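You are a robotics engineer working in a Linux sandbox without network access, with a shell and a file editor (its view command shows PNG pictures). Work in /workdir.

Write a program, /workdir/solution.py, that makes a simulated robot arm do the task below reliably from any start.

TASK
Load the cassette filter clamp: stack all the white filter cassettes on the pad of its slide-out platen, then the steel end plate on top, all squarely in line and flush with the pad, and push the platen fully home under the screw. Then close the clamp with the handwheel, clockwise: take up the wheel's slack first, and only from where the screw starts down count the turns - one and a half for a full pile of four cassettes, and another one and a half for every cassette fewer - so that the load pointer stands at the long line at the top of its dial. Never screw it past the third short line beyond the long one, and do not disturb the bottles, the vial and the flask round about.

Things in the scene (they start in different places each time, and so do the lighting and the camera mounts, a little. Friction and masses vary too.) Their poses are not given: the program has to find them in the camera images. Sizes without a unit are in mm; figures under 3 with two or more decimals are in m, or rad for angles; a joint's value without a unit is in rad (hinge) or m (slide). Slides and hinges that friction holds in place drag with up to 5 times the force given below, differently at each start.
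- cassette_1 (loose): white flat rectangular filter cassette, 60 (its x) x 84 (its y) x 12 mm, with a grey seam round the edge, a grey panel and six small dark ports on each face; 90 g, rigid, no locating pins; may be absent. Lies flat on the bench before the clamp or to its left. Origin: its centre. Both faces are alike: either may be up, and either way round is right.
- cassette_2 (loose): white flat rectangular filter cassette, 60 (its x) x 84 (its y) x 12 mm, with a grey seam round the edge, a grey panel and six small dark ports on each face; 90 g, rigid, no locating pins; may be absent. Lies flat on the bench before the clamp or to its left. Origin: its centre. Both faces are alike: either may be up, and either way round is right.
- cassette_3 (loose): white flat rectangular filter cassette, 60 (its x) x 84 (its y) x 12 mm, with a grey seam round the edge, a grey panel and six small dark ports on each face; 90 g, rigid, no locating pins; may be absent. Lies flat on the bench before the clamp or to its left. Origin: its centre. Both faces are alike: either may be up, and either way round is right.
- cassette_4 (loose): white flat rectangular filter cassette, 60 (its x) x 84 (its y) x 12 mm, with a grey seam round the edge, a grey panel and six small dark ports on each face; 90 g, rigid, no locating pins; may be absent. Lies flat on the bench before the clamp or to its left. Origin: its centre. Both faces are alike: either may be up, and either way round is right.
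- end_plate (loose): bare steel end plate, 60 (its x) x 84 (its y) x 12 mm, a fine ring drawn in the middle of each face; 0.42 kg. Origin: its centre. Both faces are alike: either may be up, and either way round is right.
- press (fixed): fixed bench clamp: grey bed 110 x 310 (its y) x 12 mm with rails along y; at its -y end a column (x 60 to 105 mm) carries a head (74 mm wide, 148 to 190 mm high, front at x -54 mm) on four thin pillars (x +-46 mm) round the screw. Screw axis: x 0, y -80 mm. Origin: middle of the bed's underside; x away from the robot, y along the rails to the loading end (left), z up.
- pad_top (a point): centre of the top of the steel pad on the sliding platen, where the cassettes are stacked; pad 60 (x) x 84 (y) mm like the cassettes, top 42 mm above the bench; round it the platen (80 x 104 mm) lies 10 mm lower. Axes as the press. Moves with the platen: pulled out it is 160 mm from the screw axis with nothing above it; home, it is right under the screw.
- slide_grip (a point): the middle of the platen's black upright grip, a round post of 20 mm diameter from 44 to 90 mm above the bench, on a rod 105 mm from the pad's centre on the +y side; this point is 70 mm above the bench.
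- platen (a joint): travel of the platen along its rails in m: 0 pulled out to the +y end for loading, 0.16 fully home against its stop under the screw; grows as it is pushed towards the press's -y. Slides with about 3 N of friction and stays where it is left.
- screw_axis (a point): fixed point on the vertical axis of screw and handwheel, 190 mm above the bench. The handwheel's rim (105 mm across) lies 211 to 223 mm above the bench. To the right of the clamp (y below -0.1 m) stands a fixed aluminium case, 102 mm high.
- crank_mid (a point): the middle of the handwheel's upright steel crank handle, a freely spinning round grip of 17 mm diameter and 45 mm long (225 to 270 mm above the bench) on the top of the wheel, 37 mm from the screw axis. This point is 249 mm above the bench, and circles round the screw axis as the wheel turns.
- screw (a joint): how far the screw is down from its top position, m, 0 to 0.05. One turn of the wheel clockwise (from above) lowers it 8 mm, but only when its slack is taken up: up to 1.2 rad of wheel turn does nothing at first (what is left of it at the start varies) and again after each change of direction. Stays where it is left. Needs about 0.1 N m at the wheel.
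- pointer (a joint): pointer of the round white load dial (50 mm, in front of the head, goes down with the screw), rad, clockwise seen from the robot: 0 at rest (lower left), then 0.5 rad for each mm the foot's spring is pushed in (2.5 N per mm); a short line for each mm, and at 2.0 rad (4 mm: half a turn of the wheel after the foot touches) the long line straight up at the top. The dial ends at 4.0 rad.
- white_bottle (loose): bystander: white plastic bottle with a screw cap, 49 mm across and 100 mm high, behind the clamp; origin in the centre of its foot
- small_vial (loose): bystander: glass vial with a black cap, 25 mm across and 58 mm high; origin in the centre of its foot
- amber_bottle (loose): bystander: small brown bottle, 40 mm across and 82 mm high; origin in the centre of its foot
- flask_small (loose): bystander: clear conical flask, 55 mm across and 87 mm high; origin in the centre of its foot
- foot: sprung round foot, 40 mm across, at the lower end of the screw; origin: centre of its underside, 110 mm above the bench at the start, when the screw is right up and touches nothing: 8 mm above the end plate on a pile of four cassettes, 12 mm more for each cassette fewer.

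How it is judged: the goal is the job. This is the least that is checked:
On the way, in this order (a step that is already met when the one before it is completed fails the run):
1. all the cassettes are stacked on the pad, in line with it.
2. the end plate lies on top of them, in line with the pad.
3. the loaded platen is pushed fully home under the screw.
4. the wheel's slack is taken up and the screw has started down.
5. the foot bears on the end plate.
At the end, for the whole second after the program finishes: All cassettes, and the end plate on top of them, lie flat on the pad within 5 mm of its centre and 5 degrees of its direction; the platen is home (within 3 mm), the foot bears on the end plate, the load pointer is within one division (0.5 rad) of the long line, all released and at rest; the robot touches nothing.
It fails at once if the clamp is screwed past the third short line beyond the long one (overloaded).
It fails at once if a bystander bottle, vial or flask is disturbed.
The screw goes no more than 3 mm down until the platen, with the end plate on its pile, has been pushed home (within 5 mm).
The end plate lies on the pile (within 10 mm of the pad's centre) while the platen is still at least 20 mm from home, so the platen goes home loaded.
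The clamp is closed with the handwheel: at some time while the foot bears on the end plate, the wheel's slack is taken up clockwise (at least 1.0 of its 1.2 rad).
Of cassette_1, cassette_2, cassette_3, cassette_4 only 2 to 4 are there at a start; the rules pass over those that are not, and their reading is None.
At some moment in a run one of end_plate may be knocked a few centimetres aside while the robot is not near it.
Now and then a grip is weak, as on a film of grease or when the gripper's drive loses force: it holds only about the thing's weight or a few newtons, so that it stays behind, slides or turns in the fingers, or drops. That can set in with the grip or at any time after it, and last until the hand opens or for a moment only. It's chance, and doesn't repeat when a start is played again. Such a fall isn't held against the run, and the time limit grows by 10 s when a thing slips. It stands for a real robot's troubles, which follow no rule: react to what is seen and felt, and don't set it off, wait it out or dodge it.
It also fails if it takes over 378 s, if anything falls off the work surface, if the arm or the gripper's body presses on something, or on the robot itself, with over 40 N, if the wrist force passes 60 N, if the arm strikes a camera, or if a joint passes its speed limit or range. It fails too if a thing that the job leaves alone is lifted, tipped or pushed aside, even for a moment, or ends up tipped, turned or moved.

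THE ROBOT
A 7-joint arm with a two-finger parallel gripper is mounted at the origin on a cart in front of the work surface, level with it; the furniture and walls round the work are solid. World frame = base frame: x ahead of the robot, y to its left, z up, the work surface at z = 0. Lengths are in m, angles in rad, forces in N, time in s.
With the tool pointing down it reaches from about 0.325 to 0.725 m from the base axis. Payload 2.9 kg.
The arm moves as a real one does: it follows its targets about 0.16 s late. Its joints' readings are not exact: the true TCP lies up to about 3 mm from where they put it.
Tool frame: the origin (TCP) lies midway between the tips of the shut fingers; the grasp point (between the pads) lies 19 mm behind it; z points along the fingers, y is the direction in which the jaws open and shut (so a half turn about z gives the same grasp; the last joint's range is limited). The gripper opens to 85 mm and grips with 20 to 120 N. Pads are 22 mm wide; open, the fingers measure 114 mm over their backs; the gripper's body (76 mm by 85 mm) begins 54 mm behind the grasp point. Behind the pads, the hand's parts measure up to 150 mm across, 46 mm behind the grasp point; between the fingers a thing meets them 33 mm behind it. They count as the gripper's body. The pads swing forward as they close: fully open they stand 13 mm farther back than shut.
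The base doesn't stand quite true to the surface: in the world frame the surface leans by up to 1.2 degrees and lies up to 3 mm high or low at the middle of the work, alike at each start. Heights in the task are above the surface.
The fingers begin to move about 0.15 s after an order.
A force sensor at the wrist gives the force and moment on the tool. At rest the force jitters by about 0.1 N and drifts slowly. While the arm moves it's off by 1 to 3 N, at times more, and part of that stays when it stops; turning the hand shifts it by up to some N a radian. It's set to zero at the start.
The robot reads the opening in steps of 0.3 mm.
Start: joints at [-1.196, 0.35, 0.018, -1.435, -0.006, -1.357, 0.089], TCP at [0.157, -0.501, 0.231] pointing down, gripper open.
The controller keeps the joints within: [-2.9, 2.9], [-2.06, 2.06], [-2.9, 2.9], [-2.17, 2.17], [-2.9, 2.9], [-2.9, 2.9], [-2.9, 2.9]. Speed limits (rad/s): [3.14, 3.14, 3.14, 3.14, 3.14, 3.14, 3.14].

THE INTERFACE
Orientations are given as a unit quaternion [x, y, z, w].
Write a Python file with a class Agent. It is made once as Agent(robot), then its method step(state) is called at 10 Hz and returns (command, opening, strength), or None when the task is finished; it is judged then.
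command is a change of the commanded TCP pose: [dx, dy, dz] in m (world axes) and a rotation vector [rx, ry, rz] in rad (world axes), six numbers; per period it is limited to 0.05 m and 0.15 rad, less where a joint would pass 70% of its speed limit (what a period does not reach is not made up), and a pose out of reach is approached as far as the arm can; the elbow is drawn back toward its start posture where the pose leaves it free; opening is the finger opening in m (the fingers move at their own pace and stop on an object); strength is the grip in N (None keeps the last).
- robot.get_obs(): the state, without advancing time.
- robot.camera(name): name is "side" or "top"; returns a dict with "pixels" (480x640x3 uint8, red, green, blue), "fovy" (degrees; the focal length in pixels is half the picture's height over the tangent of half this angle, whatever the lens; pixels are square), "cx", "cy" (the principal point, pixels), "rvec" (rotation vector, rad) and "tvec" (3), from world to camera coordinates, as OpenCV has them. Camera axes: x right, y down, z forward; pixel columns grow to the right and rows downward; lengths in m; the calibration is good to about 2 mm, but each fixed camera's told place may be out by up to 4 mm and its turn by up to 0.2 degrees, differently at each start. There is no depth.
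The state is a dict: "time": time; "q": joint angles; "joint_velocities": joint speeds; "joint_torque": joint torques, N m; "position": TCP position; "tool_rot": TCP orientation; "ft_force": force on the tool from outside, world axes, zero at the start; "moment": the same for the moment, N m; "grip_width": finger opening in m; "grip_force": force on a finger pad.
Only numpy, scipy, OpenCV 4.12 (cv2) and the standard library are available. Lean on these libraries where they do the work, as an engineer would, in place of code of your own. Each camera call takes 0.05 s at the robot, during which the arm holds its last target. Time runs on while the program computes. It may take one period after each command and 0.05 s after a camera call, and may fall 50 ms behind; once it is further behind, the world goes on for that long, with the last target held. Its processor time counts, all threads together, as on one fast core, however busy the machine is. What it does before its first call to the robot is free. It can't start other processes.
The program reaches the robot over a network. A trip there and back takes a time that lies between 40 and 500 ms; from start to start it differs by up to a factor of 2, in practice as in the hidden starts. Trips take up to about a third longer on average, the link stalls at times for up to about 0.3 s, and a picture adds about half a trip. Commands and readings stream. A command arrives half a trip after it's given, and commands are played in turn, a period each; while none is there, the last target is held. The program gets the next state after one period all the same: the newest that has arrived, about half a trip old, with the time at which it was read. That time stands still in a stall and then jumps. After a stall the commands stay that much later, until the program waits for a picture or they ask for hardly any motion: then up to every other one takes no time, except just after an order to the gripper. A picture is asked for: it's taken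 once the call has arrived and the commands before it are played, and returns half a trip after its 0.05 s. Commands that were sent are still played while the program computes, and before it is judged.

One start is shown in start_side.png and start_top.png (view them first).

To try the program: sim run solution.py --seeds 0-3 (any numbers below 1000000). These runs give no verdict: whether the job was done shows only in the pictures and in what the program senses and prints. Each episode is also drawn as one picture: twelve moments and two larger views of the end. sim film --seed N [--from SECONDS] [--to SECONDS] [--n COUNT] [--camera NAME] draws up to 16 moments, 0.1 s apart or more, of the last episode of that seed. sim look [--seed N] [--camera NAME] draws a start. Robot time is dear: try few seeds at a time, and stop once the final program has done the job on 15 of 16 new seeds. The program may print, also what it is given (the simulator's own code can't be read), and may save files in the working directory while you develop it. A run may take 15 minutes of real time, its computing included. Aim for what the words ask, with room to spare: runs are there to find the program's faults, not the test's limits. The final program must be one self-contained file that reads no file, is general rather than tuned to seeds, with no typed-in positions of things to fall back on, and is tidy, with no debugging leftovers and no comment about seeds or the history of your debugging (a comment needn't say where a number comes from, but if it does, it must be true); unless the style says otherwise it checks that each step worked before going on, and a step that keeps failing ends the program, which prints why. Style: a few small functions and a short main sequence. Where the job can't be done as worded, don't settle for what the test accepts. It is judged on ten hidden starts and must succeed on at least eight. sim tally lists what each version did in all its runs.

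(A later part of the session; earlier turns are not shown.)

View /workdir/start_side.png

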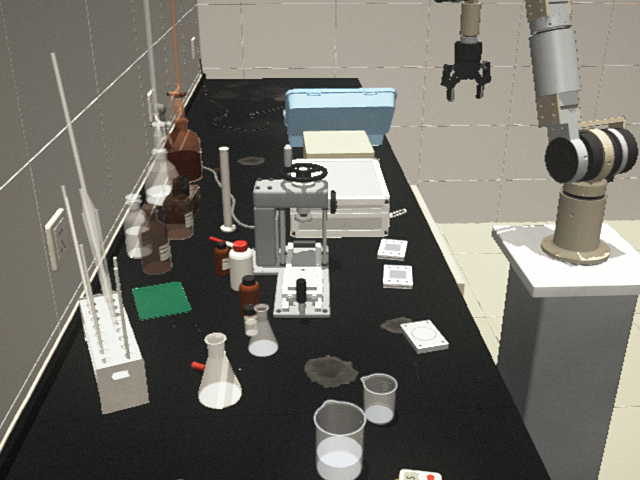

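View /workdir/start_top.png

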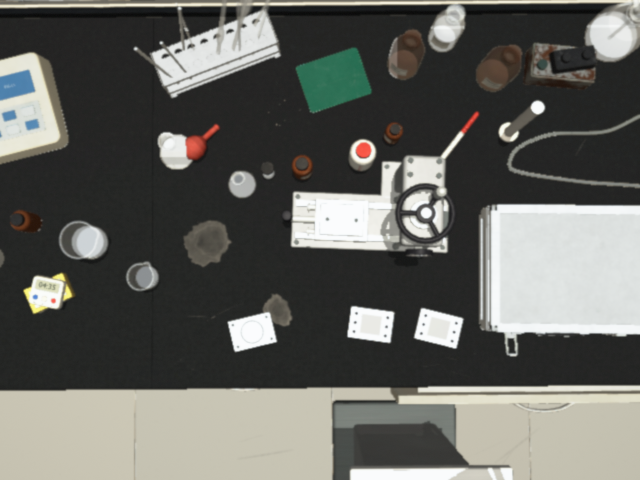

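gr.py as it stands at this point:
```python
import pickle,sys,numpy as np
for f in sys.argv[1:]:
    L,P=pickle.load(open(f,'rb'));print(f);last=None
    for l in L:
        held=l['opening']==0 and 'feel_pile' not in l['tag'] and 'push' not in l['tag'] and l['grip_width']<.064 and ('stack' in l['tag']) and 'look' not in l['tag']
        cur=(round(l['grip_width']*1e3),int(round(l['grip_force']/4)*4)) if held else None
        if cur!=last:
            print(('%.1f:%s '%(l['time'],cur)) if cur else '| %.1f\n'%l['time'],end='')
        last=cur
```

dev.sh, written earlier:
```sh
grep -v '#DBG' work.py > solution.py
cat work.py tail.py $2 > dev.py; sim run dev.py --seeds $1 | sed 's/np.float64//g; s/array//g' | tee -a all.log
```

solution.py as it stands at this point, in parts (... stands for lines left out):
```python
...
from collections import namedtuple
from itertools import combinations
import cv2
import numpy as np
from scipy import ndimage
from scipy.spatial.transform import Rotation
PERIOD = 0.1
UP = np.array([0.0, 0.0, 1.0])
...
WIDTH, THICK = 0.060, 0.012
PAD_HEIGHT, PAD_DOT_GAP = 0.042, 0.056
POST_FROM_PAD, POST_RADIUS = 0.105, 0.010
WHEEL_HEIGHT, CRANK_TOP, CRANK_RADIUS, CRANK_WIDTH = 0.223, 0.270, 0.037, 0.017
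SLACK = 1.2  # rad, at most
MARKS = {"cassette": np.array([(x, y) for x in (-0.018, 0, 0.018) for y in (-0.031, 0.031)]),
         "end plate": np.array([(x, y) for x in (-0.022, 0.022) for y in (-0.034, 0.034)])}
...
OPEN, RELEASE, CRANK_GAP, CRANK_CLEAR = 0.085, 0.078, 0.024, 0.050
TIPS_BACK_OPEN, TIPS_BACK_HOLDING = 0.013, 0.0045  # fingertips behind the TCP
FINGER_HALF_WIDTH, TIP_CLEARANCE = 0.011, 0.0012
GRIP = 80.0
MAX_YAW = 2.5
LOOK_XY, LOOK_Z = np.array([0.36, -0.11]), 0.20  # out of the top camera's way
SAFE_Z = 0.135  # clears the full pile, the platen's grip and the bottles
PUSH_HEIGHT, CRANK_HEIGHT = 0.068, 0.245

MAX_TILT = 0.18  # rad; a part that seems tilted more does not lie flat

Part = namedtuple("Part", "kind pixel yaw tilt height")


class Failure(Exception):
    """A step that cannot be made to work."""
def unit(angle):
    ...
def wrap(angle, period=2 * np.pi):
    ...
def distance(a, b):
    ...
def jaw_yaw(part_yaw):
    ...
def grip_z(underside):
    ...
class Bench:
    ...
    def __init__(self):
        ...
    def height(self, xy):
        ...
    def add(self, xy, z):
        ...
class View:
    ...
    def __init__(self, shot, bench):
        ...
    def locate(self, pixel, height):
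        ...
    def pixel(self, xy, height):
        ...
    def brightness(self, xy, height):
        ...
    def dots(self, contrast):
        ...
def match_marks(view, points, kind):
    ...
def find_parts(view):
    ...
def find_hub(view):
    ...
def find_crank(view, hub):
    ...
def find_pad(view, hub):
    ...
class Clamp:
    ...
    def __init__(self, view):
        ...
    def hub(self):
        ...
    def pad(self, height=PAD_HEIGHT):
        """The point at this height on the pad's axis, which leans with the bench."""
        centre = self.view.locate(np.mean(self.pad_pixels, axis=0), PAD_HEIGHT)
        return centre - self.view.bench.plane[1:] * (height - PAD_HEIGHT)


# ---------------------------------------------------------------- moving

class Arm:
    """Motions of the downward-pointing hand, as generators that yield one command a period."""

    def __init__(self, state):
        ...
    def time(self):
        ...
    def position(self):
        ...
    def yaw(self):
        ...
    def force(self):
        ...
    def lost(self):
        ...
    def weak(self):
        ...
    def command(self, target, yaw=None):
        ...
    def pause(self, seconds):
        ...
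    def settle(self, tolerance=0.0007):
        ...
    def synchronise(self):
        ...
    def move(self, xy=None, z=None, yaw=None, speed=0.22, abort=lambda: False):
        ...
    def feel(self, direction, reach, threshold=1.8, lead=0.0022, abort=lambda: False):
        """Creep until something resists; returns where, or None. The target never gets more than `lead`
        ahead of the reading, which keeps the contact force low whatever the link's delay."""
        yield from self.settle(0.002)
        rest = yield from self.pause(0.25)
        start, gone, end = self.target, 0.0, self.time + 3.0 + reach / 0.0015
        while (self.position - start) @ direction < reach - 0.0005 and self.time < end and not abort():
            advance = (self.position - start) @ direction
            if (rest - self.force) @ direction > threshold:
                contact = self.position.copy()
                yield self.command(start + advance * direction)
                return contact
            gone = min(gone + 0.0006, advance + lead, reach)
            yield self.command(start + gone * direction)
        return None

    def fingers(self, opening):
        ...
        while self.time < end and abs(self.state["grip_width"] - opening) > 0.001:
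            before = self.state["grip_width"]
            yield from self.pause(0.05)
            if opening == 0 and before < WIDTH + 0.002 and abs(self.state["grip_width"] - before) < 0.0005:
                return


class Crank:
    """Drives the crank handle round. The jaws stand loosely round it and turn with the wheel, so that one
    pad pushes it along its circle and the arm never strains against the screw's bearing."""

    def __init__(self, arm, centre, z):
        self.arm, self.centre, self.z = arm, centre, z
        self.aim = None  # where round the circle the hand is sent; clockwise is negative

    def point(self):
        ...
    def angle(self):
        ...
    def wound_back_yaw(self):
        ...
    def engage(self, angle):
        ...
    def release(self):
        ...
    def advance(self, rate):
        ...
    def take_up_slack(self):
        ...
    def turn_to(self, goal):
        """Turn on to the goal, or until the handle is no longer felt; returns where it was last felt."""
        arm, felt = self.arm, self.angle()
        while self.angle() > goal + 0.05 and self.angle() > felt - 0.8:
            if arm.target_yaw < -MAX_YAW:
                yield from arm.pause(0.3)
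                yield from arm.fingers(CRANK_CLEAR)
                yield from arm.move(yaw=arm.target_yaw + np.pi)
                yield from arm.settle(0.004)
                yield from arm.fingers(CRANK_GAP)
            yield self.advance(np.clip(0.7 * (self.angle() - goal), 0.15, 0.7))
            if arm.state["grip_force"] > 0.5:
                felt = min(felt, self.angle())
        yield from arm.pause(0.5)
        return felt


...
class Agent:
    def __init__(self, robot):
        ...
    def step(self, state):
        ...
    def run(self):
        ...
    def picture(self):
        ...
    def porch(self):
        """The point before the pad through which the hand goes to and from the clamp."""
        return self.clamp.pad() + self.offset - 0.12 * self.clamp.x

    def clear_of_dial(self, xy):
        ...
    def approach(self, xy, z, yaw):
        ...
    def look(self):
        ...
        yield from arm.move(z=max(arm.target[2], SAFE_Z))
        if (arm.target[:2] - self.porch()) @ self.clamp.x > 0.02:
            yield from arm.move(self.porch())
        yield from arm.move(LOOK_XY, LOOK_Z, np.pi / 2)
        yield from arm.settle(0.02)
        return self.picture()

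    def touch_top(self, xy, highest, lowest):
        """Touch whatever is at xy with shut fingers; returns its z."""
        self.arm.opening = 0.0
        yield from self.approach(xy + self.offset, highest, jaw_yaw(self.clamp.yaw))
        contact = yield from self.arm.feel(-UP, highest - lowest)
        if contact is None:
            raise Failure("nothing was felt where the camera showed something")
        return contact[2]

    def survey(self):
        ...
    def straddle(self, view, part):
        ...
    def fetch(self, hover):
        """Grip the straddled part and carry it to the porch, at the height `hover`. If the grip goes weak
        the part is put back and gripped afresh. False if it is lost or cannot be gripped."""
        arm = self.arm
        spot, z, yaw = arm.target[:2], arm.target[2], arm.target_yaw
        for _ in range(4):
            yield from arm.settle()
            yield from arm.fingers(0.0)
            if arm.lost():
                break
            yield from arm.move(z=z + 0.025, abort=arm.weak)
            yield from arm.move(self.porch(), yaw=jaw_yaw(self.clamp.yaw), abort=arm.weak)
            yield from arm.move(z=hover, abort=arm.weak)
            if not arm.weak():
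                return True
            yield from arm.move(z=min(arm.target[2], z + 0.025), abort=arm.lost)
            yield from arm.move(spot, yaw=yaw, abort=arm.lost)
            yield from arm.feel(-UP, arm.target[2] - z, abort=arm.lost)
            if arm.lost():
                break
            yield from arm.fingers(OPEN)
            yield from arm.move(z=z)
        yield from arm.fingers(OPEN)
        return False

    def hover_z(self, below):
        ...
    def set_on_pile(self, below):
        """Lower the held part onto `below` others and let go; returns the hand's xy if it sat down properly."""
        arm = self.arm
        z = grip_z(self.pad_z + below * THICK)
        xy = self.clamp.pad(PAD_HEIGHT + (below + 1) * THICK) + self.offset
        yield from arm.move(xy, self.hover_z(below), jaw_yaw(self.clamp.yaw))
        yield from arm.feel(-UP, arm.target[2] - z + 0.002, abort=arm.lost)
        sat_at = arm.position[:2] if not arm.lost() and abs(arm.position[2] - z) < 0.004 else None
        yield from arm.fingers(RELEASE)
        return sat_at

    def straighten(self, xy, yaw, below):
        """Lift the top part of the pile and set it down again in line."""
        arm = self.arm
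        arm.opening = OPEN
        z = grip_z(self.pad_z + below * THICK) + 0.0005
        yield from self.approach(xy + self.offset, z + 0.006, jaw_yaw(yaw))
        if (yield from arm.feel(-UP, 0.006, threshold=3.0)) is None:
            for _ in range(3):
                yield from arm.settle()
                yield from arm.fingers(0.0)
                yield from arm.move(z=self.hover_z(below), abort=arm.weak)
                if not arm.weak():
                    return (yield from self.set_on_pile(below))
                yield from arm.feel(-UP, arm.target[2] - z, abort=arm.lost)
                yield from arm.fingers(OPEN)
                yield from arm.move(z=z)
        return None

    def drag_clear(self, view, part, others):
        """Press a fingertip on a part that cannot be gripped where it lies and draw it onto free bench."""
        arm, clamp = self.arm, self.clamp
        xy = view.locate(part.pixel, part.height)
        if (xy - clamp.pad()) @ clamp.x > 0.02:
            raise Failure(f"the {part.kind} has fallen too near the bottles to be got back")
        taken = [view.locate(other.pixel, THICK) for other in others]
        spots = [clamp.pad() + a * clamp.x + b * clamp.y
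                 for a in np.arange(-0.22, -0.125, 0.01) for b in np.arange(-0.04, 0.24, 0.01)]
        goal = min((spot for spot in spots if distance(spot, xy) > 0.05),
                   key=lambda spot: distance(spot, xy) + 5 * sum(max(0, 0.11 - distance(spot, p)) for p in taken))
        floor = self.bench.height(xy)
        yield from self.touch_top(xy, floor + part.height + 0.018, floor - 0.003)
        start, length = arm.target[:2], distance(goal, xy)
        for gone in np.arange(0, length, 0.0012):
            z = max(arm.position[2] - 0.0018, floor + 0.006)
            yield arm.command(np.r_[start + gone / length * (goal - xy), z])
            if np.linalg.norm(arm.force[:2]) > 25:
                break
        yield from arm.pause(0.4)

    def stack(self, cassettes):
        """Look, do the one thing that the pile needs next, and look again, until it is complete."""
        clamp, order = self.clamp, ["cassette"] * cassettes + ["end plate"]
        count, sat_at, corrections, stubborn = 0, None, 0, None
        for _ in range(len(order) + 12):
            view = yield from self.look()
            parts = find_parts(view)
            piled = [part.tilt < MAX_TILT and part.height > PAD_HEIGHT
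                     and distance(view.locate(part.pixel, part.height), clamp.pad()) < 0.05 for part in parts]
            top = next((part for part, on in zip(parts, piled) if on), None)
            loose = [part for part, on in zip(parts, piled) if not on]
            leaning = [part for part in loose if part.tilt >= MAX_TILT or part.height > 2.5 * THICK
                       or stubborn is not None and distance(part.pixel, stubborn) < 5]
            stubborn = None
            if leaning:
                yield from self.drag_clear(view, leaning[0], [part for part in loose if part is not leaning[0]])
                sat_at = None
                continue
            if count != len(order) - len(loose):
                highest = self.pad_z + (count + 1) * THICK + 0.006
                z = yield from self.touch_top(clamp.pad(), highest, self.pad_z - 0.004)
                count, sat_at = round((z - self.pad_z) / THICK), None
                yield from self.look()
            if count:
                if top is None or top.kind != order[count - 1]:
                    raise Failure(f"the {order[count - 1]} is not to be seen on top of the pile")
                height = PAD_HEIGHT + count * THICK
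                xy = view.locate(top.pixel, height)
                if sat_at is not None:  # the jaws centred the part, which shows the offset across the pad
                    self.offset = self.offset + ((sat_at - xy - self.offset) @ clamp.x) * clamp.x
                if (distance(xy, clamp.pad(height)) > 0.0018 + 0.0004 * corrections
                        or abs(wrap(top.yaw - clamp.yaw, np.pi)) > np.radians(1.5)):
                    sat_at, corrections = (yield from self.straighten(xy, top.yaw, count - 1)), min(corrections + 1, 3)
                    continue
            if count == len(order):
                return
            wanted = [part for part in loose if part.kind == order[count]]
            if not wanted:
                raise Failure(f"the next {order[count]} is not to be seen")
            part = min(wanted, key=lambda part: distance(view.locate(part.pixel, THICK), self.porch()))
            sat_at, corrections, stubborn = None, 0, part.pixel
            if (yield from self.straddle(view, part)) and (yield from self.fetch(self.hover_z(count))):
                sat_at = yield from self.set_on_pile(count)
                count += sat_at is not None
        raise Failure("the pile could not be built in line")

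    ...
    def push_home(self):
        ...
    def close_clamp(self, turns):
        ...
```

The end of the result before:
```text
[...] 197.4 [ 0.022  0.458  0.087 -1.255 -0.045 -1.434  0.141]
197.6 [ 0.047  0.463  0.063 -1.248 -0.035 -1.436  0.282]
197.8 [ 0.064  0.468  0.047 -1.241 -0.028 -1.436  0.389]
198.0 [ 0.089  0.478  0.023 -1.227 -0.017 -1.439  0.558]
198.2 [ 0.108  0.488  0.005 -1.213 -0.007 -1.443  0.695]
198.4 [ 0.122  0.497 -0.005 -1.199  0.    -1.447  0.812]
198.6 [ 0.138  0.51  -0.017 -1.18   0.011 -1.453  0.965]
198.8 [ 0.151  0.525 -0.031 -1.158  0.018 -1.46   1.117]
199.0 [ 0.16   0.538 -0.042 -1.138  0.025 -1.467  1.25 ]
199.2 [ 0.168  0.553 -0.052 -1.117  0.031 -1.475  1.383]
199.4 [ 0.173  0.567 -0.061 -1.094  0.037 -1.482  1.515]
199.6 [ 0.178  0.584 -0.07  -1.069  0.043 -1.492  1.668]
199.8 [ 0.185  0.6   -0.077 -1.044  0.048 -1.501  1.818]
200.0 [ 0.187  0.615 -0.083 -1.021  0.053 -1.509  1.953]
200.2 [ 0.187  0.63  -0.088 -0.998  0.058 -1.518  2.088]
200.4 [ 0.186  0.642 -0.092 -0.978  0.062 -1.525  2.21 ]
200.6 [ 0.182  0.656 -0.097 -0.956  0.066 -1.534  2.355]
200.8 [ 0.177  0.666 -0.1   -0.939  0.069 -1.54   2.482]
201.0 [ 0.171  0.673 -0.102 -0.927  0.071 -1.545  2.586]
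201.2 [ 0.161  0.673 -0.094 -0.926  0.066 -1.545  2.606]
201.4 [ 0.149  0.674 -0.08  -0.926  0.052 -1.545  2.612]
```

```bash
cd /workdir; python3 - <<'E'
s=open('work.py').read()
def rep(a,b):
    global s
    assert s.count(a)==1,a
    s=s.replace(a,b)
rep("MAX_TILT = 0.18","MAX_TILT = 0.24")
rep("if arm.target_yaw < -MAX_YAW:","if arm.target_yaw < -np.pi / 2:  # wind the hand back half a turn round the handle")
rep('''        the part is put back and gripped afresh. False if it is lost or cannot be gripped."""''','''        the part is put back and gripped afresh. Returns "held", "slipped" or "blocked"."""''')
rep('''            if arm.lost():
                break
            yield from arm.move(z=z + 0.025''','''            if arm.lost():
                yield from arm.fingers(OPEN)
                return "blocked"
            yield from arm.move(z=z + 0.025''')
rep('''            if not arm.weak():
                return True
''','''            if not arm.weak():
                return "held"
''')
rep('''        yield from arm.fingers(OPEN)
        return False
''','''        yield from arm.fingers(OPEN)
        return "slipped"
''')
rep('''            sat_at, corrections, stubborn = None, 0, part.pixel
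            if (yield from self.straddle(view, part)) and (yield from self.fetch(self.hover_z(count))):
                sat_at = yield from self.set_on_pile(count)
                count += sat_at is not None
''','''            sat_at, corrections, outcome = None, 0, "blocked"
            if (yield from self.straddle(view, part)):
                outcome = yield from self.fetch(self.hover_z(count))
            if outcome == "held":
                sat_at = yield from self.set_on_pile(count)
                count += sat_at is not None
            elif outcome == "blocked":
                stubborn = part.pixel
''')
open('work.py','w').write(s)
E
cat > x2.py <<'E'
class Agent(Agent):
    """lets go on purpose while crossing from the porch to the pad"""
    def picture(s):
        s.robot.camera('side'); return super().picture()
    def push_home(s):
        raise Failure('test over'); yield
    def step(s, st):
        r=super().step(st)
        if r is None: return r
        if not hasattr(s,'done'): s.done=set(); s.left=0; s.rng=np.random.default_rng(_t.time_ns()%2**32); s.at=s.rng.uniform(.025,.095)
        tag=s.log[-1]['tag']
        if tag=='stack/set_on_pile/move':
            key=round((s.arm.target[2]-s.hover_z(0))/THICK)
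            if key not in s.done and distance(s.arm.target[:2],s.clamp.pad()+s.offset)<s.at:
                s.done.add(key); s.left=3; print('DROP',st['time'],key,round(s.at,3)); s.at=s.rng.uniform(.025,.095)
        if s.left:
            s.left-=1; return r[0],.068,r[2]
        return r
E
sh dev.sh 4-7 x2.py
```

```text
seed 4: ran (301.8 s, 0.13 s of it while the program computed)
  peaks (forces smoothed over 0.04 s; joint_speed as a share of its limit): {'wrist_N': 26.67, 'joint_speed': 0.31}
  printed:
    /workdir/data/run_1225259067.pkl
    18.6 0 [('c', ([0.43 , 0.113]), (-0.02), (0.1), (0.005)), ('c', ([ 0.424, -0.011]), (0.06), (0.11), (0.006)), ('c', ([0.423, 0.362]), (-0.2), (0.12), (0.012)), ('e', ([0.412, 0.239]), (-0.22), (0.1), (0.013))]
    DROP 31.025 0 0.047
    set 32.425 0.0123 True True
    37.5 0 [('c', ([0.517, 0.176]), (0.13), (0.05), (0.01)), ('c', ([ 0.424, -0.011]), (0.06), (0.09), (0.009)), ('c', ([0.423, 0.362]), (-0.2), (0.11), (0.013)), ('e', ([0.412, 0.239]), (-0.22), (0.09), (0.016))]
    weak 47.7833 10.233679711818695 0.059697 0.025
    set 63.375 0.0016 False False
    67.8 1 [('c', ([ 0.424, -0.011]), (0.06), (0.1), (0.011)), ('c', ([0.423, 0.362]), (-0.2), (0.11), (0.01)), ('c', ([0.631, 0.175]), (-0.09), (0.11), (0.063)), ('e', ([0.412, 0.239]), (-0.22), (0.09), (0.014))]
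      error -5.02 -1.59 0.23 [ 0.0048 -0.0005]
    set 79.2167 0.006 False False
    83.6 1 [('c', ([0.637, 0.176]), (-0.09), (0.06), (0.052)), ('c', ([ 0.424, -0.011]), (0.06), (0.1), (0.011)), ('c', ([0.423, 0.362]), (-0.2), (0.11), (0.01)), ('e', ([0.412, 0.239]), (-0.22), (0.09), (0.014))]
      error -0.19 0.16 0.37 [ 0.0048 -0.0005]
    DROP 97.3 1 0.065
    set 98.9 0.0121 True True
    103.8 1 [('c', ([0.544, 0.181]), (-0.03), (0.09), (0.013)), ('c', ([ 0.424, -0.011]), (0.06), (0.1), (0.011)), ('c', ([0.639, 0.175]), (-0.09), (0.13), (0.057)), ('e', ([0.412, 0.239]), (-0.22), (0.09), (0.015))]
      error 1.48 0.08 0.43 [ 0.0048 -0.0005]
    114.2 1 [('c', ([0.544, 0.181]), (-0.03), (0.09), (0.013)), ('c', ([ 0.424, -0.011]), (0.06), (0.1), (0.011)), ('c', ([0.639, 0.175]), (-0.09), (0.13), (0.057)), ('e', ([0.412, 0.239]), (-0.22), (0.09), (0.015))]
    drag 114.15 [0.5435395  0.18094499] [0.50424859 0.14800339] Part(kind='cassette', pixel=([332.81497827, 281.90213958]), yaw=(-0.03265606711254865), tilt=(0.08787085026405698), height=(0.01255073899228854))
    131.2 1 [('c', ([0.505, 0.151]), (-0.02), (0.06), (0.007)), ('c', ([ 0.424, -0.011]), (0.06), (0.1), (0.011)), ('c', ([0.639, 0.175]), (-0.09), (0.13), (0.057)), ('e', ([0.412, 0.239]), (-0.22), (0.09), (0.015))]
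      error 1.48 0.08 0.43 [ 0.0048 -0.0005]
    set 148.8417 0.0014 False False
    153.3 2 [('c', ([0.637, 0.175]), (-0.09), (0.08), (0.07)), ('c', ([ 0.424, -0.011]), (0.06), (0.09), (0.01)), ('e', ([0.412, 0.239]), (-0.22), (0.09), (0.015))]
      error -0.25 -0.71 0.22 [ 0.0049 -0.0005]
    DROP 165.8583 2 0.042
    set 167.1833 0.0123 True True
    171.8 2 [('c', ([0.534, 0.199]), (-0.01), (0.11), (0.016)), ('c', ([0.636, 0.175]), (-0.09), (0.09), (0.07)), ('e', ([0.412, 0.239]), (-0.22), (0.09), (0.015))]
      error -0.65 -0.77 0.32 [ 0.0049 -0.0005]
    set 185.9417 0.0071 False False
    190.2 2 [('c', ([0.636, 0.175]), (-0.1), (0.08), (0.08)), ('e', ([0.412, 0.239]), (-0.22), (0.09), (0.014))]
      error -0.2 -0.43 -0.07 [ 0.0049 -0.0005]
    DROP 214.0167 3 0.036
    set 215.3167 0.0123 True True
    220.0 3 [('c', ([0.635, 0.174]), (-0.09), (0.05), (0.075)), ('e', ([0.534, 0.17 ]), (-0.24), (0.09), (0.011))]
      error -1.7 -1.34 0.41 [ 0.0049 -0.0005]
    set 232.7167 0.0014 False False
    237.0 3 [('c', ([0.636, 0.175]), (-0.09), (0.11), (0.08)), ('e', ([0.534, 0.17 ]), (-0.24), (0.09), (0.011))]
      error -0.46 -0.15 0.02 [ 0.0051 -0.0005]
    244.1 3 [('c', ([0.64 , 0.175]), (-0.05), (0.08), (0.076)), ('e', ([0.534, 0.17 ]), (-0.24), (0.09), (0.011))]
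    drag 244.0917 [0.53357676 0.16959498] [0.49979384 0.2087127 ] Part(kind='end plate', pixel=([338.7234094 , 286.77888413]), yaw=(-0.23855723723980748), tilt=(0.08992144712762026), height=(0.010772710934179735))
    260.5 3 [('c', ([0.64 , 0.175]), (-0.05), (0.08), (0.076)), ('e', ([0.507, 0.196]), (-0.24), (0.1), (0.014))]
      error 3.13 0.24 2.32 [ 0.0051 -0.0005]
    set 272.95 0.0013 False False
    277.2 3 [('c', ([0.637, 0.176]), (-0.09), (0.07), (0.074)), ('e', ([0.507, 0.196]), (-0.24), (0.1), (0.014))]
      error -0.1 0.7 0.11 [ 0.005  -0.0005]
    set 295.3833 0.0014 False False
    299.6 4 [('e', ([0.636, 0.174]), (-0.1), (0.06), (0.086))]
      error -0.26 -0.7 -0.07 [ 0.0051 -0.0005]
    Stopped: test over.
seed 5: ran (365.5 s, 0.11 s of it while the program computed)
  peaks (forces smoothed over 0.04 s; joint_speed as a share of its limit): {'wrist_N': 53.18, 'joint_speed': 0.29}
  printed:
    /workdir/data/run_1225319831.pkl
    18.0 0 [('c', ([ 0.417, -0.013]), (-0.26), (0.06), (0.002)), ('c', ([0.415, 0.242]), (-0.16), (0.11), (0.014)), ('c', ([0.417, 0.123]), (0.2), (0.1), (0.009)), ('c', ([0.415, 0.35 ]), (-0.27), (0.09), (0.014)), ('e', ([0.533, 0.439]), (-0.26), (0.1), (0.019))]
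    DROP 30.075 0 0.095
    set 31.8667 0.0121 True True
    36.6 0 [('c', ([0.545, 0.184]), (-0.04), (0.08), (0.012)), ('c', ([ 0.417, -0.013]), (-0.26), (0.07), (0.003)), ('c', ([0.417, 0.123]), (0.2), (0.1), (0.01)), ('c', ([0.415, 0.35 ]), (-0.27), (0.09), (0.016)), ('e', ([0.595, 0.423]), (-0.27), (0.08), (0.02))]
    68.9 0 [('c', ([0.545, 0.184]), (-0.04), (0.08), (0.012)), ('c', ([ 0.417, -0.012]), (-0.26), (0.08), (0.004)), ('c', ([0.417, 0.123]), (0.2), (0.1), (0.01)), ('c', ([0.415, 0.35 ]), (-0.27), (0.09), (0.016)), ('e', ([0.595, 0.423]), (-0.27), (0.08), (0.02))]
    drag 68.9083 [0.54525364 0.18375551] [0.50576495 0.21544193] Part(kind='cassette', pixel=([334.26005262, 272.47000628]), yaw=(-0.044655683638465504), tilt=(0.0816778001136204), height=(0.011525487367272923))
    85.6 0 [('c', ([ 0.417, -0.012]), (-0.26), (0.07), (0.004)), ('c', ([0.508, 0.209]), (-0.02), (0.1), (0.016)), ('c', ([0.417, 0.123]), (0.2), (0.1), (0.01)), ('c', ([0.415, 0.35 ]), (-0.27), (0.09), (0.016)), ('e', ([0.595, 0.423]), (-0.27), (0.08), (0.019))]
    set 102.9 0.0014 False False
    107.1 1 [('c', ([ 0.417, -0.013]), (-0.26), (0.07), (0.003)), ('c', ([0.417, 0.123]), (0.2), (0.1), (0.01)), ('c', ([0.632, 0.18 ]), (-0.04), (0.1), (0.059)), ('c', ([0.415, 0.35 ]), (-0.27), (0.09), (0.016)), ('e', ([0.595, 0.423]), (-0.27), (0.08), (0.02))]
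      error -1.27 -0.28 0.22 [ 0.0011 -0.    ]
    weak 117.85 8.10245856642723 0.059697 0.008800000000000002
    DROP 125.4667 1 0.066
    set 126.9417 0.0124 True True
    131.7 1 [('c', ([ 0.417, -0.012]), (-0.26), (0.09), (0.009)), ('c', ([0.538, 0.193]), (-0.18), (0.07), (0.009)), ('c', ([0.636, 0.179]), (-0.04), (0.07), (0.055)), ('c', ([0.415, 0.35 ]), (-0.27), (0.08), (0.013)), ('e', ([0.595, 0.424]), (-0.27), (0.05), (0.014))]
      error 1.41 -0.26 0.27 [ 0.0011 -0.    ]
    141.1 1 [('c', ([ 0.417, -0.012]), (-0.26), (0.09), (0.009)), ('c', ([0.538, 0.193]), (-0.18), (0.07), (0.009)), ('c', ([0.635, 0.179]), (-0.04), (0.07), (0.056)), ('c', ([0.415, 0.35 ]), (-0.27), (0.08), (0.013)), ('e', ([0.595, 0.424]), (-0.27), (0.05), (0.014))]
    drag 141.1417 [0.53845636 0.19318411] [0.50316119 0.15549924] Part(kind='cassette', pixel=([329.64100265, 275.96873433]), yaw=(-0.17851979443115074), tilt=(0.07468790096026635), height=(0.009192270573847066))
    157.1 1 [('c', ([ 0.417, -0.012]), (-0.26), (0.09), (0.009)), ('c', ([0.503, 0.158]), (-0.17), (0.07), (0.013)), ('c', ([0.636, 0.179]), (-0.04), (0.07), (0.055)), ('c', ([0.415, 0.35 ]), (-0.27), (0.08), (0.013)), ('e', ([0.595, 0.424]), (-0.27), (0.05), (0.014))]
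      error 1.42 -0.26 0.26 [ 0.0011 -0.    ]
    set 173.6917 0.0013 False False
    177.9 2 [('c', ([ 0.417, -0.012]), (-0.26), (0.09), (0.008)), ('c', ([0.634, 0.179]), (-0.04), (0.05), (0.069)), ('c', ([0.415, 0.35 ]), (-0.27), (0.08), (0.013)), ('e', ([0.595, 0.424]), (-0.27), (0.05), (0.014))]
      error -0.1 -0.47 0.24 [ 0.0013 -0.0001]
    DROP 191.4 2 0.042
    set 192.775 0.0121 True True
    197.5 2 [('c', ([0.534, 0.2  ]), (0.04), (0.07), (0.013)), ('c', ([ 0.417, -0.012]), (-0.26), (0.09), (0.009)), ('c', ([0.635, 0.179]), (-0.04), (0.1), (0.064)), ('e', ([0.595, 0.424]), (-0.27), (0.05), (0.014))]
      error 0.45 -0.28 0.22 [ 0.0013 -0.0001]
    229.3 2 [('c', ([0.534, 0.2  ]), (0.04), (0.07), (0.013)), ('c', ([ 0.417, -0.012]), (-0.26), (0.09), (0.009)), ('c', ([0.635, 0.179]), (-0.06), (0.12), (0.073)), ('e', ([0.595, 0.424]), (-0.27), (0.05), (0.014))]
    drag 229.2833 [0.53424387 0.19951818] [0.48577801 0.21630865] Part(kind='cassette', pixel=([326.54688629, 278.06960919]), yaw=(0.03722353327366612), tilt=(0.0676351909204557), height=(0.012594277196501618))
    245.5 2 [('c', ([ 0.417, -0.012]), (-0.26), (0.09), (0.009)), ('c', ([0.489, 0.21 ]), (0.06), (0.08), (0.012)), ('c', ([0.635, 0.179]), (-0.06), (0.12), (0.073)), ('e', ([0.595, 0.424]), (-0.27), (0.05), (0.014))]
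      error 2.04 -0.52 -1.09 [ 0.0013 -0.0001]
    set 258.0417 0.0014 False False
    262.4 2 [('c', ([ 0.417, -0.012]), (-0.26), (0.09), (0.009)), ('c', ([0.489, 0.21 ]), (0.06), (0.08), (0.013)), ('c', ([0.634, 0.18 ]), (-0.04), (0.12), (0.069)), ('e', ([0.595, 0.424]), (-0.27), (0.05), (0.014))]
      error -0.08 0.54 0.23 [ 0.0012 -0.0001]
    set 278.9333 0.0015 False False
    283.3 3 [('c', ([ 0.417, -0.012]), (-0.26), (0.08), (0.009)), ('c', ([0.634, 0.179]), (-0.04), (0.09), (0.078)), ('e', ([0.595, 0.424]), (-0.27), (0.06), (0.014))]
      error -0.02 -0.34 -0.04 [ 0.0011 -0.    ]
    DROP 295.8083 3 0.03
    set 297.225 0.0121 True True
    301.7 3 [('c', ([0.531, 0.217]), (-0.02), (0.03), (0.011)), ('c', ([0.634, 0.179]), (-0.04), (0.08), (0.082)), ('e', ([0.595, 0.424]), (-0.27), (0.05), (0.013))]
      error 0.53 0.02 -0.09 [ 0.0011 -0.    ]
    set 316.7333 0.0071 False False
    320.8 3 [('c', ([0.632, 0.179]), (-0.05), (0.1), (0.097)), ('e', ([0.595, 0.424]), (-0.27), (0.04), (0.01))]
      error -0.23 -0.14 -0.12 [ 0.0011 -0.    ]
    DROP 345.45 4 0.061
    set 347.05 0.012 True True
    351.4 4 [('c', ([0.639, 0.178]), (-0.04), (0.03), (0.087)), ('e', ([0.512, 0.168]), (0.11), (0.04), (0.014))]
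      error 5.14 -1.37 0.08 [ 0.0011 -0.    ]
    set 363.3667 0.0013 False False
    Stopped: the pile could not be built in line.
seed 6: stopped at 40.23 s: the force at the wrist passed 60 N (40.23 s, 0.08 s of it while the program computed)
  peaks (forces smoothed over 0.04 s; joint_speed as a share of its limit): {'wrist_N': 61.09, 'joint_speed': 0.31}
  printed:
    /workdir/data/run_1225268562.pkl
    18.0 0 [('c', ([0.408, 0.239]), (-0.1), (0.09), (0.014)), ('c', ([0.409, 0.34 ]), (-0.04), (0.12), (0.019)), ('e', ([0.433, 0.141]), (0.0), (0.1), (0.018))]
    DROP 30.4583 0 0.044
    set 31.6667 0.0123 True True
    36.1 0 [('c', ([0.538, 0.153]), (0.0), (0.12), (0.021)), ('c', ([0.409, 0.34 ]), (-0.04), (0.12), (0.02)), ('e', ([0.433, 0.141]), (0.0), (0.11), (0.019))]
seed 7: stopped at 64.48 s: the force at the wrist passed 60 N (64.48 s, 0.12 s of it while the program computed)
  peaks (forces smoothed over 0.04 s; joint_speed as a share of its limit): {'wrist_N': 61.04, 'joint_speed': 0.35}
  printed:
    /workdir/data/run_1225450382.pkl
    18.0 0 [('c', ([0.435, 0.109]), (-0.13), (0.07), (0.01)), ('c', ([0.429, 0.357]), (0.04), (0.1), (0.016)), ('c', ([0.528, 0.436]), (0.29), (0.1), (0.021)), ('e', ([0.361, 0.245]), (-0.27), (0.1), (0.01))]
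    DROP 41.7083 0 0.075
    set 43.1917 0.0121 True True
    48.0 0 [('c', ([0.548, 0.192]), (-0.04), (0.06), (0.013)), ('c', ([0.429, 0.357]), (0.04), (0.09), (0.018)), ('c', ([0.528, 0.437]), (0.29), (0.09), (0.019)), ('e', ([0.361, 0.245]), (-0.27), (0.08), (0.013))]
seed 4 drawn, picture: /workdir/pics/film_26_4.png
seed 5 drawn, picture: /workdir/pics/film_26_5.png
seed 6 drawn, picture: /workdir/pics/film_26_6.png
seed 7 drawn, picture: /workdir/pics/film_26_7.png
4 run
```

```bash
cd /workdir; python3 gr.py data/run_1225259067.pkl | sed -n 4,6p; python3 - <<'E'
s=open('work.py').read()
def rep(a,b):
    global s
    assert s.count(a)==1,a
    s=s.replace(a,b)
rep('''        return centre - self.view.bench.plane[1:] * (height - PAD_HEIGHT)
''','''        return centre - self.view.bench.plane[1:] * (height - PAD_HEIGHT)

    def leaves_room(self, xy, yaw):
        """Can open fingers stand on the bench either side of a part here without meeting the bed?"""
        corners = [xy + a * unit(yaw) + b * unit(yaw + np.pi / 2) - self.hub
                   for a in (-0.057, 0.057) for b in (-FINGER_HALF_WIDTH, FINGER_HALF_WIDTH)]
        return not any(abs(corner @ self.x) < 0.061 and -0.08 < corner @ self.y < 0.24 for corner in corners)
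''')
rep("self.offset - 0.12 * self.clamp.x","self.offset - 0.125 * self.clamp.x")
rep('''        start, gone, end = self.target, 0.0, self.time + 3.0 + reach / 0.0015
        while (self.position - start) @ direction < reach - 0.0005 and self.time < end and not abort():
            advance = (self.position - start) @ direction
            if (rest - self.force) @ direction > threshold:
                contact = self.position.copy()
                yield self.command(start + advance * direction)
                return contact
''','''        start, gone = self.target, 0.0
        furthest, moved_at = -np.inf, self.time
        while not abort():
            advance = (self.position - start) @ direction
            if advance > furthest + 0.0004:
                furthest, moved_at = advance, self.time
            if advance > reach - 0.0005:
                break
            if (rest - self.force) @ direction > threshold or self.time > moved_at + 3.5:
                contact = self.position.copy()
                yield self.command(start + advance * direction)
                return contact
''')
rep('''

class Crank:''','''
    def let_go(self, opening):
        """Open the fingers; if the part has already fallen out, get above it first."""
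        if self.lost():
            yield from self.move(z=self.target[2] + 0.02)
        yield from self.fingers(opening)


class Crank:''')
rep('''        yield from arm.fingers(OPEN)
        return "slipped"''','''        yield from arm.let_go(OPEN)
        return "slipped"''')
rep("yield from arm.fingers(RELEASE)","yield from arm.let_go(RELEASE)")
rep("self.hover_z(below), jaw_yaw(self.clamp.yaw))","self.hover_z(below), jaw_yaw(self.clamp.yaw), abort=arm.lost)")
rep('''                yield from arm.feel(-UP, arm.target[2] - z, abort=arm.lost)
                yield from arm.fingers(OPEN)
                yield from arm.move(z=z)
''','''                yield from arm.feel(-UP, arm.target[2] - z, abort=arm.lost)
                if arm.lost():
                    yield from arm.let_go(OPEN)
                    break
                yield from arm.fingers(OPEN)
                yield from arm.move(z=z)
''')
rep("def touch_top(self, xy, highest, lowest):","def touch_top(self, xy, highest, lowest, yaw=np.pi / 2):")
rep("highest, jaw_yaw(self.clamp.yaw))","highest, self.clamp.yaw + yaw)")
rep("floor + part.height + 0.018, floor - 0.003)","floor + part.height + 0.018, floor - 0.003, yaw=0.0)")
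rep("np.arange(-0.22, -0.125, 0.01)","np.arange(-0.22, -0.135, 0.01)")
rep('''            leaning = [part for part in loose if part.tilt >= MAX_TILT or part.height > 2.5 * THICK
''','''            leaning = [part for part in loose if part.tilt >= MAX_TILT or part.height > 2.7 * THICK
                       or not clamp.leaves_room(view.locate(part.pixel, THICK), part.yaw)
''')
rep("for _ in range(len(order) + 12):","for _ in range(len(order) + 16):")
open('work.py','w').write(s)
E
cat > x2.py <<'E'
class Agent(Agent):
    """lets go on purpose while crossing from the porch to the pad"""
    def picture(s):
        s.robot.camera('side'); return super().picture()
    def push_home(s):
        raise Failure('test over'); yield
    def step(s, st):
        r=super().step(st)
        if r is None: return r
        if not hasattr(s,'done'): s.done=set(); s.left=0; s.rng=np.random.default_rng(_t.time_ns()%2**32); s.at=s.rng.uniform(.0005,.03)
        tag=s.log[-1]['tag']
        if tag.startswith('stack/set_on_pile/'):
            key=round((s.arm.target[2]-s.hover_z(0))/THICK)
            if key>=0 and key not in s.done and distance(s.arm.target[:2],s.clamp.pad()+s.offset)<s.at+.001:
                s.done.add(key); s.left=3; print('DROP',st['time'],key,round(s.at,3)); s.at=s.rng.uniform(.0005,.03)
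        if s.left:
            s.left-=1; return r[0],.068,r[2]
        return r
E
sh dev.sh 6-9 x2.py | cut -c1-260
```

```text
47.0:(59, 44) 47.1:(57, 88) 47.8:(60, 12) 47.9:(57, 88) | 54.5
56.7:(58, 84) 56.8:(58, 92) 57.4:(57, 88) | 63.4
75.2:(59, 44) 75.3:(58, 88) 75.4:(58, 92) 75.5:(58, 88) 75.8:(58, 92) 75.9:(60, 8) 76.1:(57, 84) | 79.2
seed 6: ran (108.37 s, 0.07 s of it while the program computed)
  peaks (forces smoothed over 0.04 s; joint_speed as a share of its limit): {'wrist_N': 15.54, 'joint_speed': 0.3}
  printed:
    /workdir/data/run_1813846953.pkl
    18.1 0 [('c', ([0.408, 0.239]), (-0.1), (0.09), (0.014)), ('c', ([0.409, 0.34 ]), (-0.04), (0.12), (0.019)), ('e', ([0.433, 0.141]), (0.0), (0.11), (0.018))]
    DROP 31.125 0 0.004
    set 32.1167 0.0154 True True
    DROP 32.225 1 0.022
    DROP 32.4083 2 0.025
    36.8 0 [('c', ([0.614, 0.146]), (-0.05), (0.07), (0.058)), ('c', ([0.409, 0.34 ]), (-0.04), (0.12), (0.02)), ('e', ([0.433, 0.141]), (0.0), (0.11), (0.019))]
      error -13.77 2.51 -1.37 [0. 0.]
    set 58.375 0.0015 False False
    62.5 1 [('c', ([0.629, 0.143]), (-0.01), (0.08), (0.059)), ('c', ([0.409, 0.34 ]), (-0.04), (0.11), (0.02)), ('e', ([0.433, 0.141]), (0.0), (0.11), (0.019))]
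      error 0.98 -0.08 0.67 [-0.0012  0.    ]
    set 79.1333 0.0015 False False
    83.2 2 [('c', ([0.627, 0.143]), (-0.03), (0.1), (0.076)), ('e', ([0.433, 0.141]), (0.0), (0.1), (0.019))]
      error -0.1 0.1 0.02 [-0.0012  0.    ]
    weak 91.9667 14.26418200135231 0.059697 0.0026000000000000007
    set 102.275 0.0015 False False
    106.5 3 [('e', ([0.627, 0.143]), (-0.01), (0.11), (0.087))]
      error -0.31 0.49 0.98 [-0.001  0.   ]
    Stopped: test over.
seed 7: ran (219.07 s, 0.1 s of it while the program computed)
  peaks (forces smoothed over 0.04 s; joint_speed as a share of its limit): {'wrist_N': 20.8, 'joint_speed': 0.35}
  printed:
    /workdir/data/run_1813773680.pkl
    18.1 0 [('c', ([0.435, 0.109]), (-0.13), (0.07), (0.01)), ('c', ([0.429, 0.357]), (0.04), (0.1), (0.016)), ('c', ([0.528, 0.436]), (0.29), (0.1), (0.021)), ('e', ([0.361, 0.245]), (-0.27), (0.1), (0.011))]
    weak 39.9833 9.889812022447586 0.059697 0.025
    not fetched 40.5833 0.0
    44.6 0 [('c', ([0.437, 0.11 ]), (-0.1), (0.07), (0.013)), ('c', ([0.429, 0.357]), (0.03), (0.09), (0.018)), ('c', ([0.528, 0.437]), (0.29), (0.1), (0.02)), ('e', ([0.361, 0.245]), (-0.27), (0.09), (0.013))]
    weak 66.7167 6.291085258126259 0.059697 0.022400000000000003
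    DROP 76.5833 0 0.004
    set 77.7167 0.0153 True True
    DROP 77.8167 1 0.028
    DROP 78.025 2 0.025
    82.3 0 [('c', ([0.429, 0.357]), (0.04), (0.08), (0.018)), ('c', ([0.621, 0.18 ]), (-0.05), (0.08), (0.057)), ('c', ([0.528, 0.437]), (0.29), (0.09), (0.02)), ('c', ([ 0.425, -0.001]), (0.19), (0.09), (0.008)), ('e', ([0.361, 0.245]), (-0.27), (0.09), (0.01
      error -11.37 1.83 0.66 [0. 0.]
    set 103.6917 0.0014 False False
    108.0 1 [('c', ([0.634, 0.177]), (-0.05), (0.07), (0.059)), ('c', ([0.429, 0.357]), (0.04), (0.09), (0.018)), ('c', ([0.528, 0.437]), (0.29), (0.09), (0.019)), ('c', ([ 0.425, -0.001]), (0.19), (0.1), (0.008)), ('e', ([0.361, 0.245]), (-0.27), (0.08), (0.0
      error 1.68 0.14 0.69 [-0.002   0.0001]
    set 125.3667 0.0014 False False
    129.6 2 [('c', ([0.632, 0.177]), (-0.06), (0.1), (0.073)), ('c', ([0.528, 0.437]), (0.29), (0.08), (0.016)), ('c', ([ 0.425, -0.001]), (0.19), (0.08), (0.008)), ('e', ([0.361, 0.245]), (-0.27), (0.08), (0.012))]
      error -0.39 0.08 0.11 [-0.0019  0.0001]
    set 147.3083 0.0017 False False
    151.3 3 [('c', ([0.528, 0.437]), (0.29), (0.08), (0.016)), ('c', ([0.632, 0.176]), (-0.05), (0.11), (0.082)), ('e', ([0.361, 0.245]), (-0.27), (0.07), (0.011))]
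      error -0.5 -0.54 0.35 [-0.0016  0.0001]
    DROP 164.65 3 0.023
    set 167.35 0.0151 True True
    DROP 167.45 4 0.024
    DROP 167.65 5 0.008
    171.8 3 [('c', ([0.617, 0.178]), (-0.05), (0.09), (0.09)), ('e', ([0.361, 0.245]), (-0.27), (0.07), (0.011))]
      error -15.35 0.58 0.63 [-0.0016  0.0001]
    set 192.5167 0.0016 False False
    196.6 4 [('c', ([0.631, 0.177]), (-0.05), (0.14), (0.103)), ('e', ([0.361, 0.245]), (-0.27), (0.07), (0.011))]
      error -0.33 0.04 0.68 [-0.0016  0.0001]
    set 213.0583 0.0015 False False
    217.1 5 [('e', ([0.631, 0.177]), (-0.06), (0.1), (0.109))]
      error -0.26 0.38 -0.01 [-0.0014  0.0001]
    Stopped: test over.
seed 8: ran (154.57 s, 0.07 s of it while the program computed)
  peaks (forces smoothed over 0.04 s; joint_speed as a share of its limit): {'wrist_N': 22.73, 'joint_speed': 0.3}
  printed:
    /workdir/data/run_1813764495.pkl
    18.0 0 [('c', ([0.409, 0.222]), (0.09), (0.05), (0.011)), ('c', ([ 0.433, -0.013]), (-0.15), (0.1), (0.011)), ('c', ([0.411, 0.351]), (-0.08), (0.11), (0.02)), ('e', ([0.539, 0.435]), (-0.13), (0.1), (0.021))]
    DROP 30.8167 0 0.02
    set 31.9083 0.0152 True True
    DROP 32.0167 1 0.021
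    DROP 32.225 2 0.016
    36.6 0 [('c', ([ 0.433, -0.013]), (-0.15), (0.1), (0.012)), ('c', ([0.411, 0.351]), (-0.08), (0.11), (0.022)), ('c', ([0.59 , 0.189]), (0.09), (0.13), (0.065)), ('e', ([0.561, 0.471]), (-0.13), (0.12), (0.026))]
      error -24.11 2.7 1.99 [0. 0.]
    set 57.5 0.0019 False False
    61.6 1 [('c', ([0.411, 0.351]), (-0.08), (0.11), (0.022)), ('c', ([0.613, 0.187]), (0.05), (0.11), (0.059)), ('c', ([ 0.433, -0.012]), (-0.15), (0.16), (0.021)), ('e', ([0.561, 0.471]), (-0.13), (0.12), (0.026))]
      error -1.51 -0.51 -0.23 [0.0013 0.0001]
    set 78.6833 0.0014 False False
    82.9 2 [('c', ([ 0.433, -0.013]), (-0.15), (0.08), (0.015)), ('c', ([0.614, 0.187]), (0.05), (0.13), (0.075)), ('e', ([0.561, 0.471]), (-0.13), (0.1), (0.02))]
      error -0.3 -0.51 -0.01 [0.0015 0.0001]
    weak 91.5833 9.779341667890549 0.059697 0.008800000000000002
    set 102.375 0.0013 False False
    106.4 3 [('c', ([0.614, 0.187]), (0.06), (0.09), (0.086)), ('e', ([0.561, 0.471]), (-0.13), (0.1), (0.019))]
      error -0.16 -0.0 0.46 [0.0015 0.0001]
    DROP 121.1417 3 0.021
    set 123.8333 0.0152 True True
    DROP 123.95 4 0.023
    DROP 124.1417 5 0.028
    128.1 3 [('e', ([0.593, 0.191]), (0.06), (0.09), (0.096))]
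      error -20.96 4.54 0.17 [0.0015 0.0001]
    set 148.5917 0.0018 False False
    152.7 4 [('e', ([0.614, 0.187]), (0.05), (0.07), (0.098))]
      error 0.13 -0.43 -0.01 [0.0013 0.0001]
    Stopped: test over.
seed 9: ran (219.75 s, 0.08 s of it while the program computed)
  peaks (forces smoothed over 0.04 s; joint_speed as a share of its limit): {'wrist_N': 25.98, 'joint_speed': 0.3}
  printed:
    /workdir/data/run_1813846261.pkl
    18.3 0 [('c', ([0.419, 0.356]), (0.25), (0.08), (0.02)), ('c', ([0.423, 0.11 ]), (-0.26), (0.07), (0.01)), ('c', ([0.533, 0.453]), (0.17), (0.11), (0.02)), ('c', ([0.436, 0.002]), (0.14), (0.11), (0.013)), ('e', ([0.413, 0.24 ]), (0.29), (0.09), (0.02))]
    DROP 31.4167 0 0.013
    set 32.6167 0.0153 True True
    DROP 32.7167 1 0.027
    DROP 32.8833 2 0.011
    37.4 0 [('c', ([0.419, 0.356]), (0.25), (0.07), (0.021)), ('c', ([0.436, 0.002]), (0.14), (0.09), (0.015)), ('c', ([0.533, 0.453]), (0.17), (0.1), (0.019)), ('c', ([0.617, 0.146]), (0.05), (0.09), (0.062)), ('e', ([0.413, 0.24 ]), (0.29), (0.1), (0.023))]
      error -18.89 -0.7 0.03 [0. 0.]
    set 59.4583 0.0057 False False
    63.8 1 [('c', ([0.419, 0.356]), (0.25), (0.06), (0.02)), ('c', ([0.533, 0.453]), (0.17), (0.1), (0.02)), ('c', ([0.436, 0.002]), (0.14), (0.09), (0.015)), ('c', ([0.64 , 0.148]), (0.06), (0.12), (0.063)), ('e', ([0.379, 0.205]), (0.29), (0.07), (0.014))]
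      error 4.91 -0.31 0.38 [0. 0.]
    set 76.3417 0.0013 False False
    80.7 1 [('c', ([0.419, 0.356]), (0.25), (0.06), (0.02)), ('c', ([0.533, 0.453]), (0.17), (0.1), (0.02)), ('c', ([0.436, 0.002]), (0.14), (0.09), (0.015)), ('c', ([0.641, 0.148]), (0.06), (0.1), (0.055)), ('e', ([0.379, 0.205]), (0.29), (0.07), (0.014))]
      error 5.01 0.59 0.38 [-0.0053 -0.0003]
    set 93.125 0.0013 False False
    97.3 1 [('c', ([0.419, 0.356]), (0.25), (0.06), (0.02)), ('c', ([0.436, 0.002]), (0.14), (0.09), (0.015)), ('c', ([0.533, 0.453]), (0.17), (0.1), (0.02)), ('c', ([0.636, 0.148]), (0.05), (0.08), (0.058)), ('e', ([0.379, 0.205]), (0.29), (0.07), (0.013))]
      error -0.35 0.32 0.05 [-0.0052 -0.0003]
    set 115.6167 0.0015 False False
    119.8 2 [('c', ([0.636, 0.146]), (0.06), (0.04), (0.071)), ('c', ([0.419, 0.356]), (0.25), (0.07), (0.019)), ('c', ([0.533, 0.453]), (0.17), (0.09), (0.015)), ('e', ([0.379, 0.205]), (0.29), (0.07), (0.012))]
      error -0.24 -1.05 0.26 [-0.0052 -0.0003]
    set 138.5583 0.0016 False False
    142.7 3 [('c', ([0.533, 0.453]), (0.17), (0.08), (0.013)), ('c', ([0.635, 0.147]), (0.05), (0.1), (0.086)), ('e', ([0.379, 0.205]), (0.29), (0.08), (0.011))]
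      error -0.32 -0.52 0.19 [-0.005  -0.0003]
    DROP 158.4417 3 0.016
    set 159.6667 0.0152 True True
    DROP 159.75 4 0.016
    DROP 159.9667 5 0.004
    164.4 3 [('c', ([0.615, 0.144]), (0.07), (0.08), (0.093)), ('e', ([0.379, 0.205]), (0.29), (0.08), (0.013))]
      error -21.19 -1.37 1.06 [-0.005  -0.0003]
    set 186.8167 0.0016 False False
    190.8 4 [('c', ([0.635, 0.146]), (0.06), (0.1), (0.094)), ('e', ([0.379, 0.205]), (0.29), (0.08), (0.013))]
      error -0.21 -0.34 0.59 [-0.0052 -0.0003]
    weak 200.925 33.435314297676086 0.059103 0.008800000000000002
    set 213.4167 0.0017 False False
    217.6 5 [('e', ([0.635, 0.147]), (0.06), (0.09), (0.11))]
      error -0.44 -0.27 0.73 [-0.0048 -0.0002]
    Stopped: test over.
seed 6 drawn, picture: /workdir/pics/film_30_6.png
seed 7 drawn, picture: /workdir/pics/film_30_7.png
seed 8 drawn, picture: /workdir/pics/film_30_8.png
seed 9 drawn, picture: /workdir/pics/film_30_9.png
4 run
```

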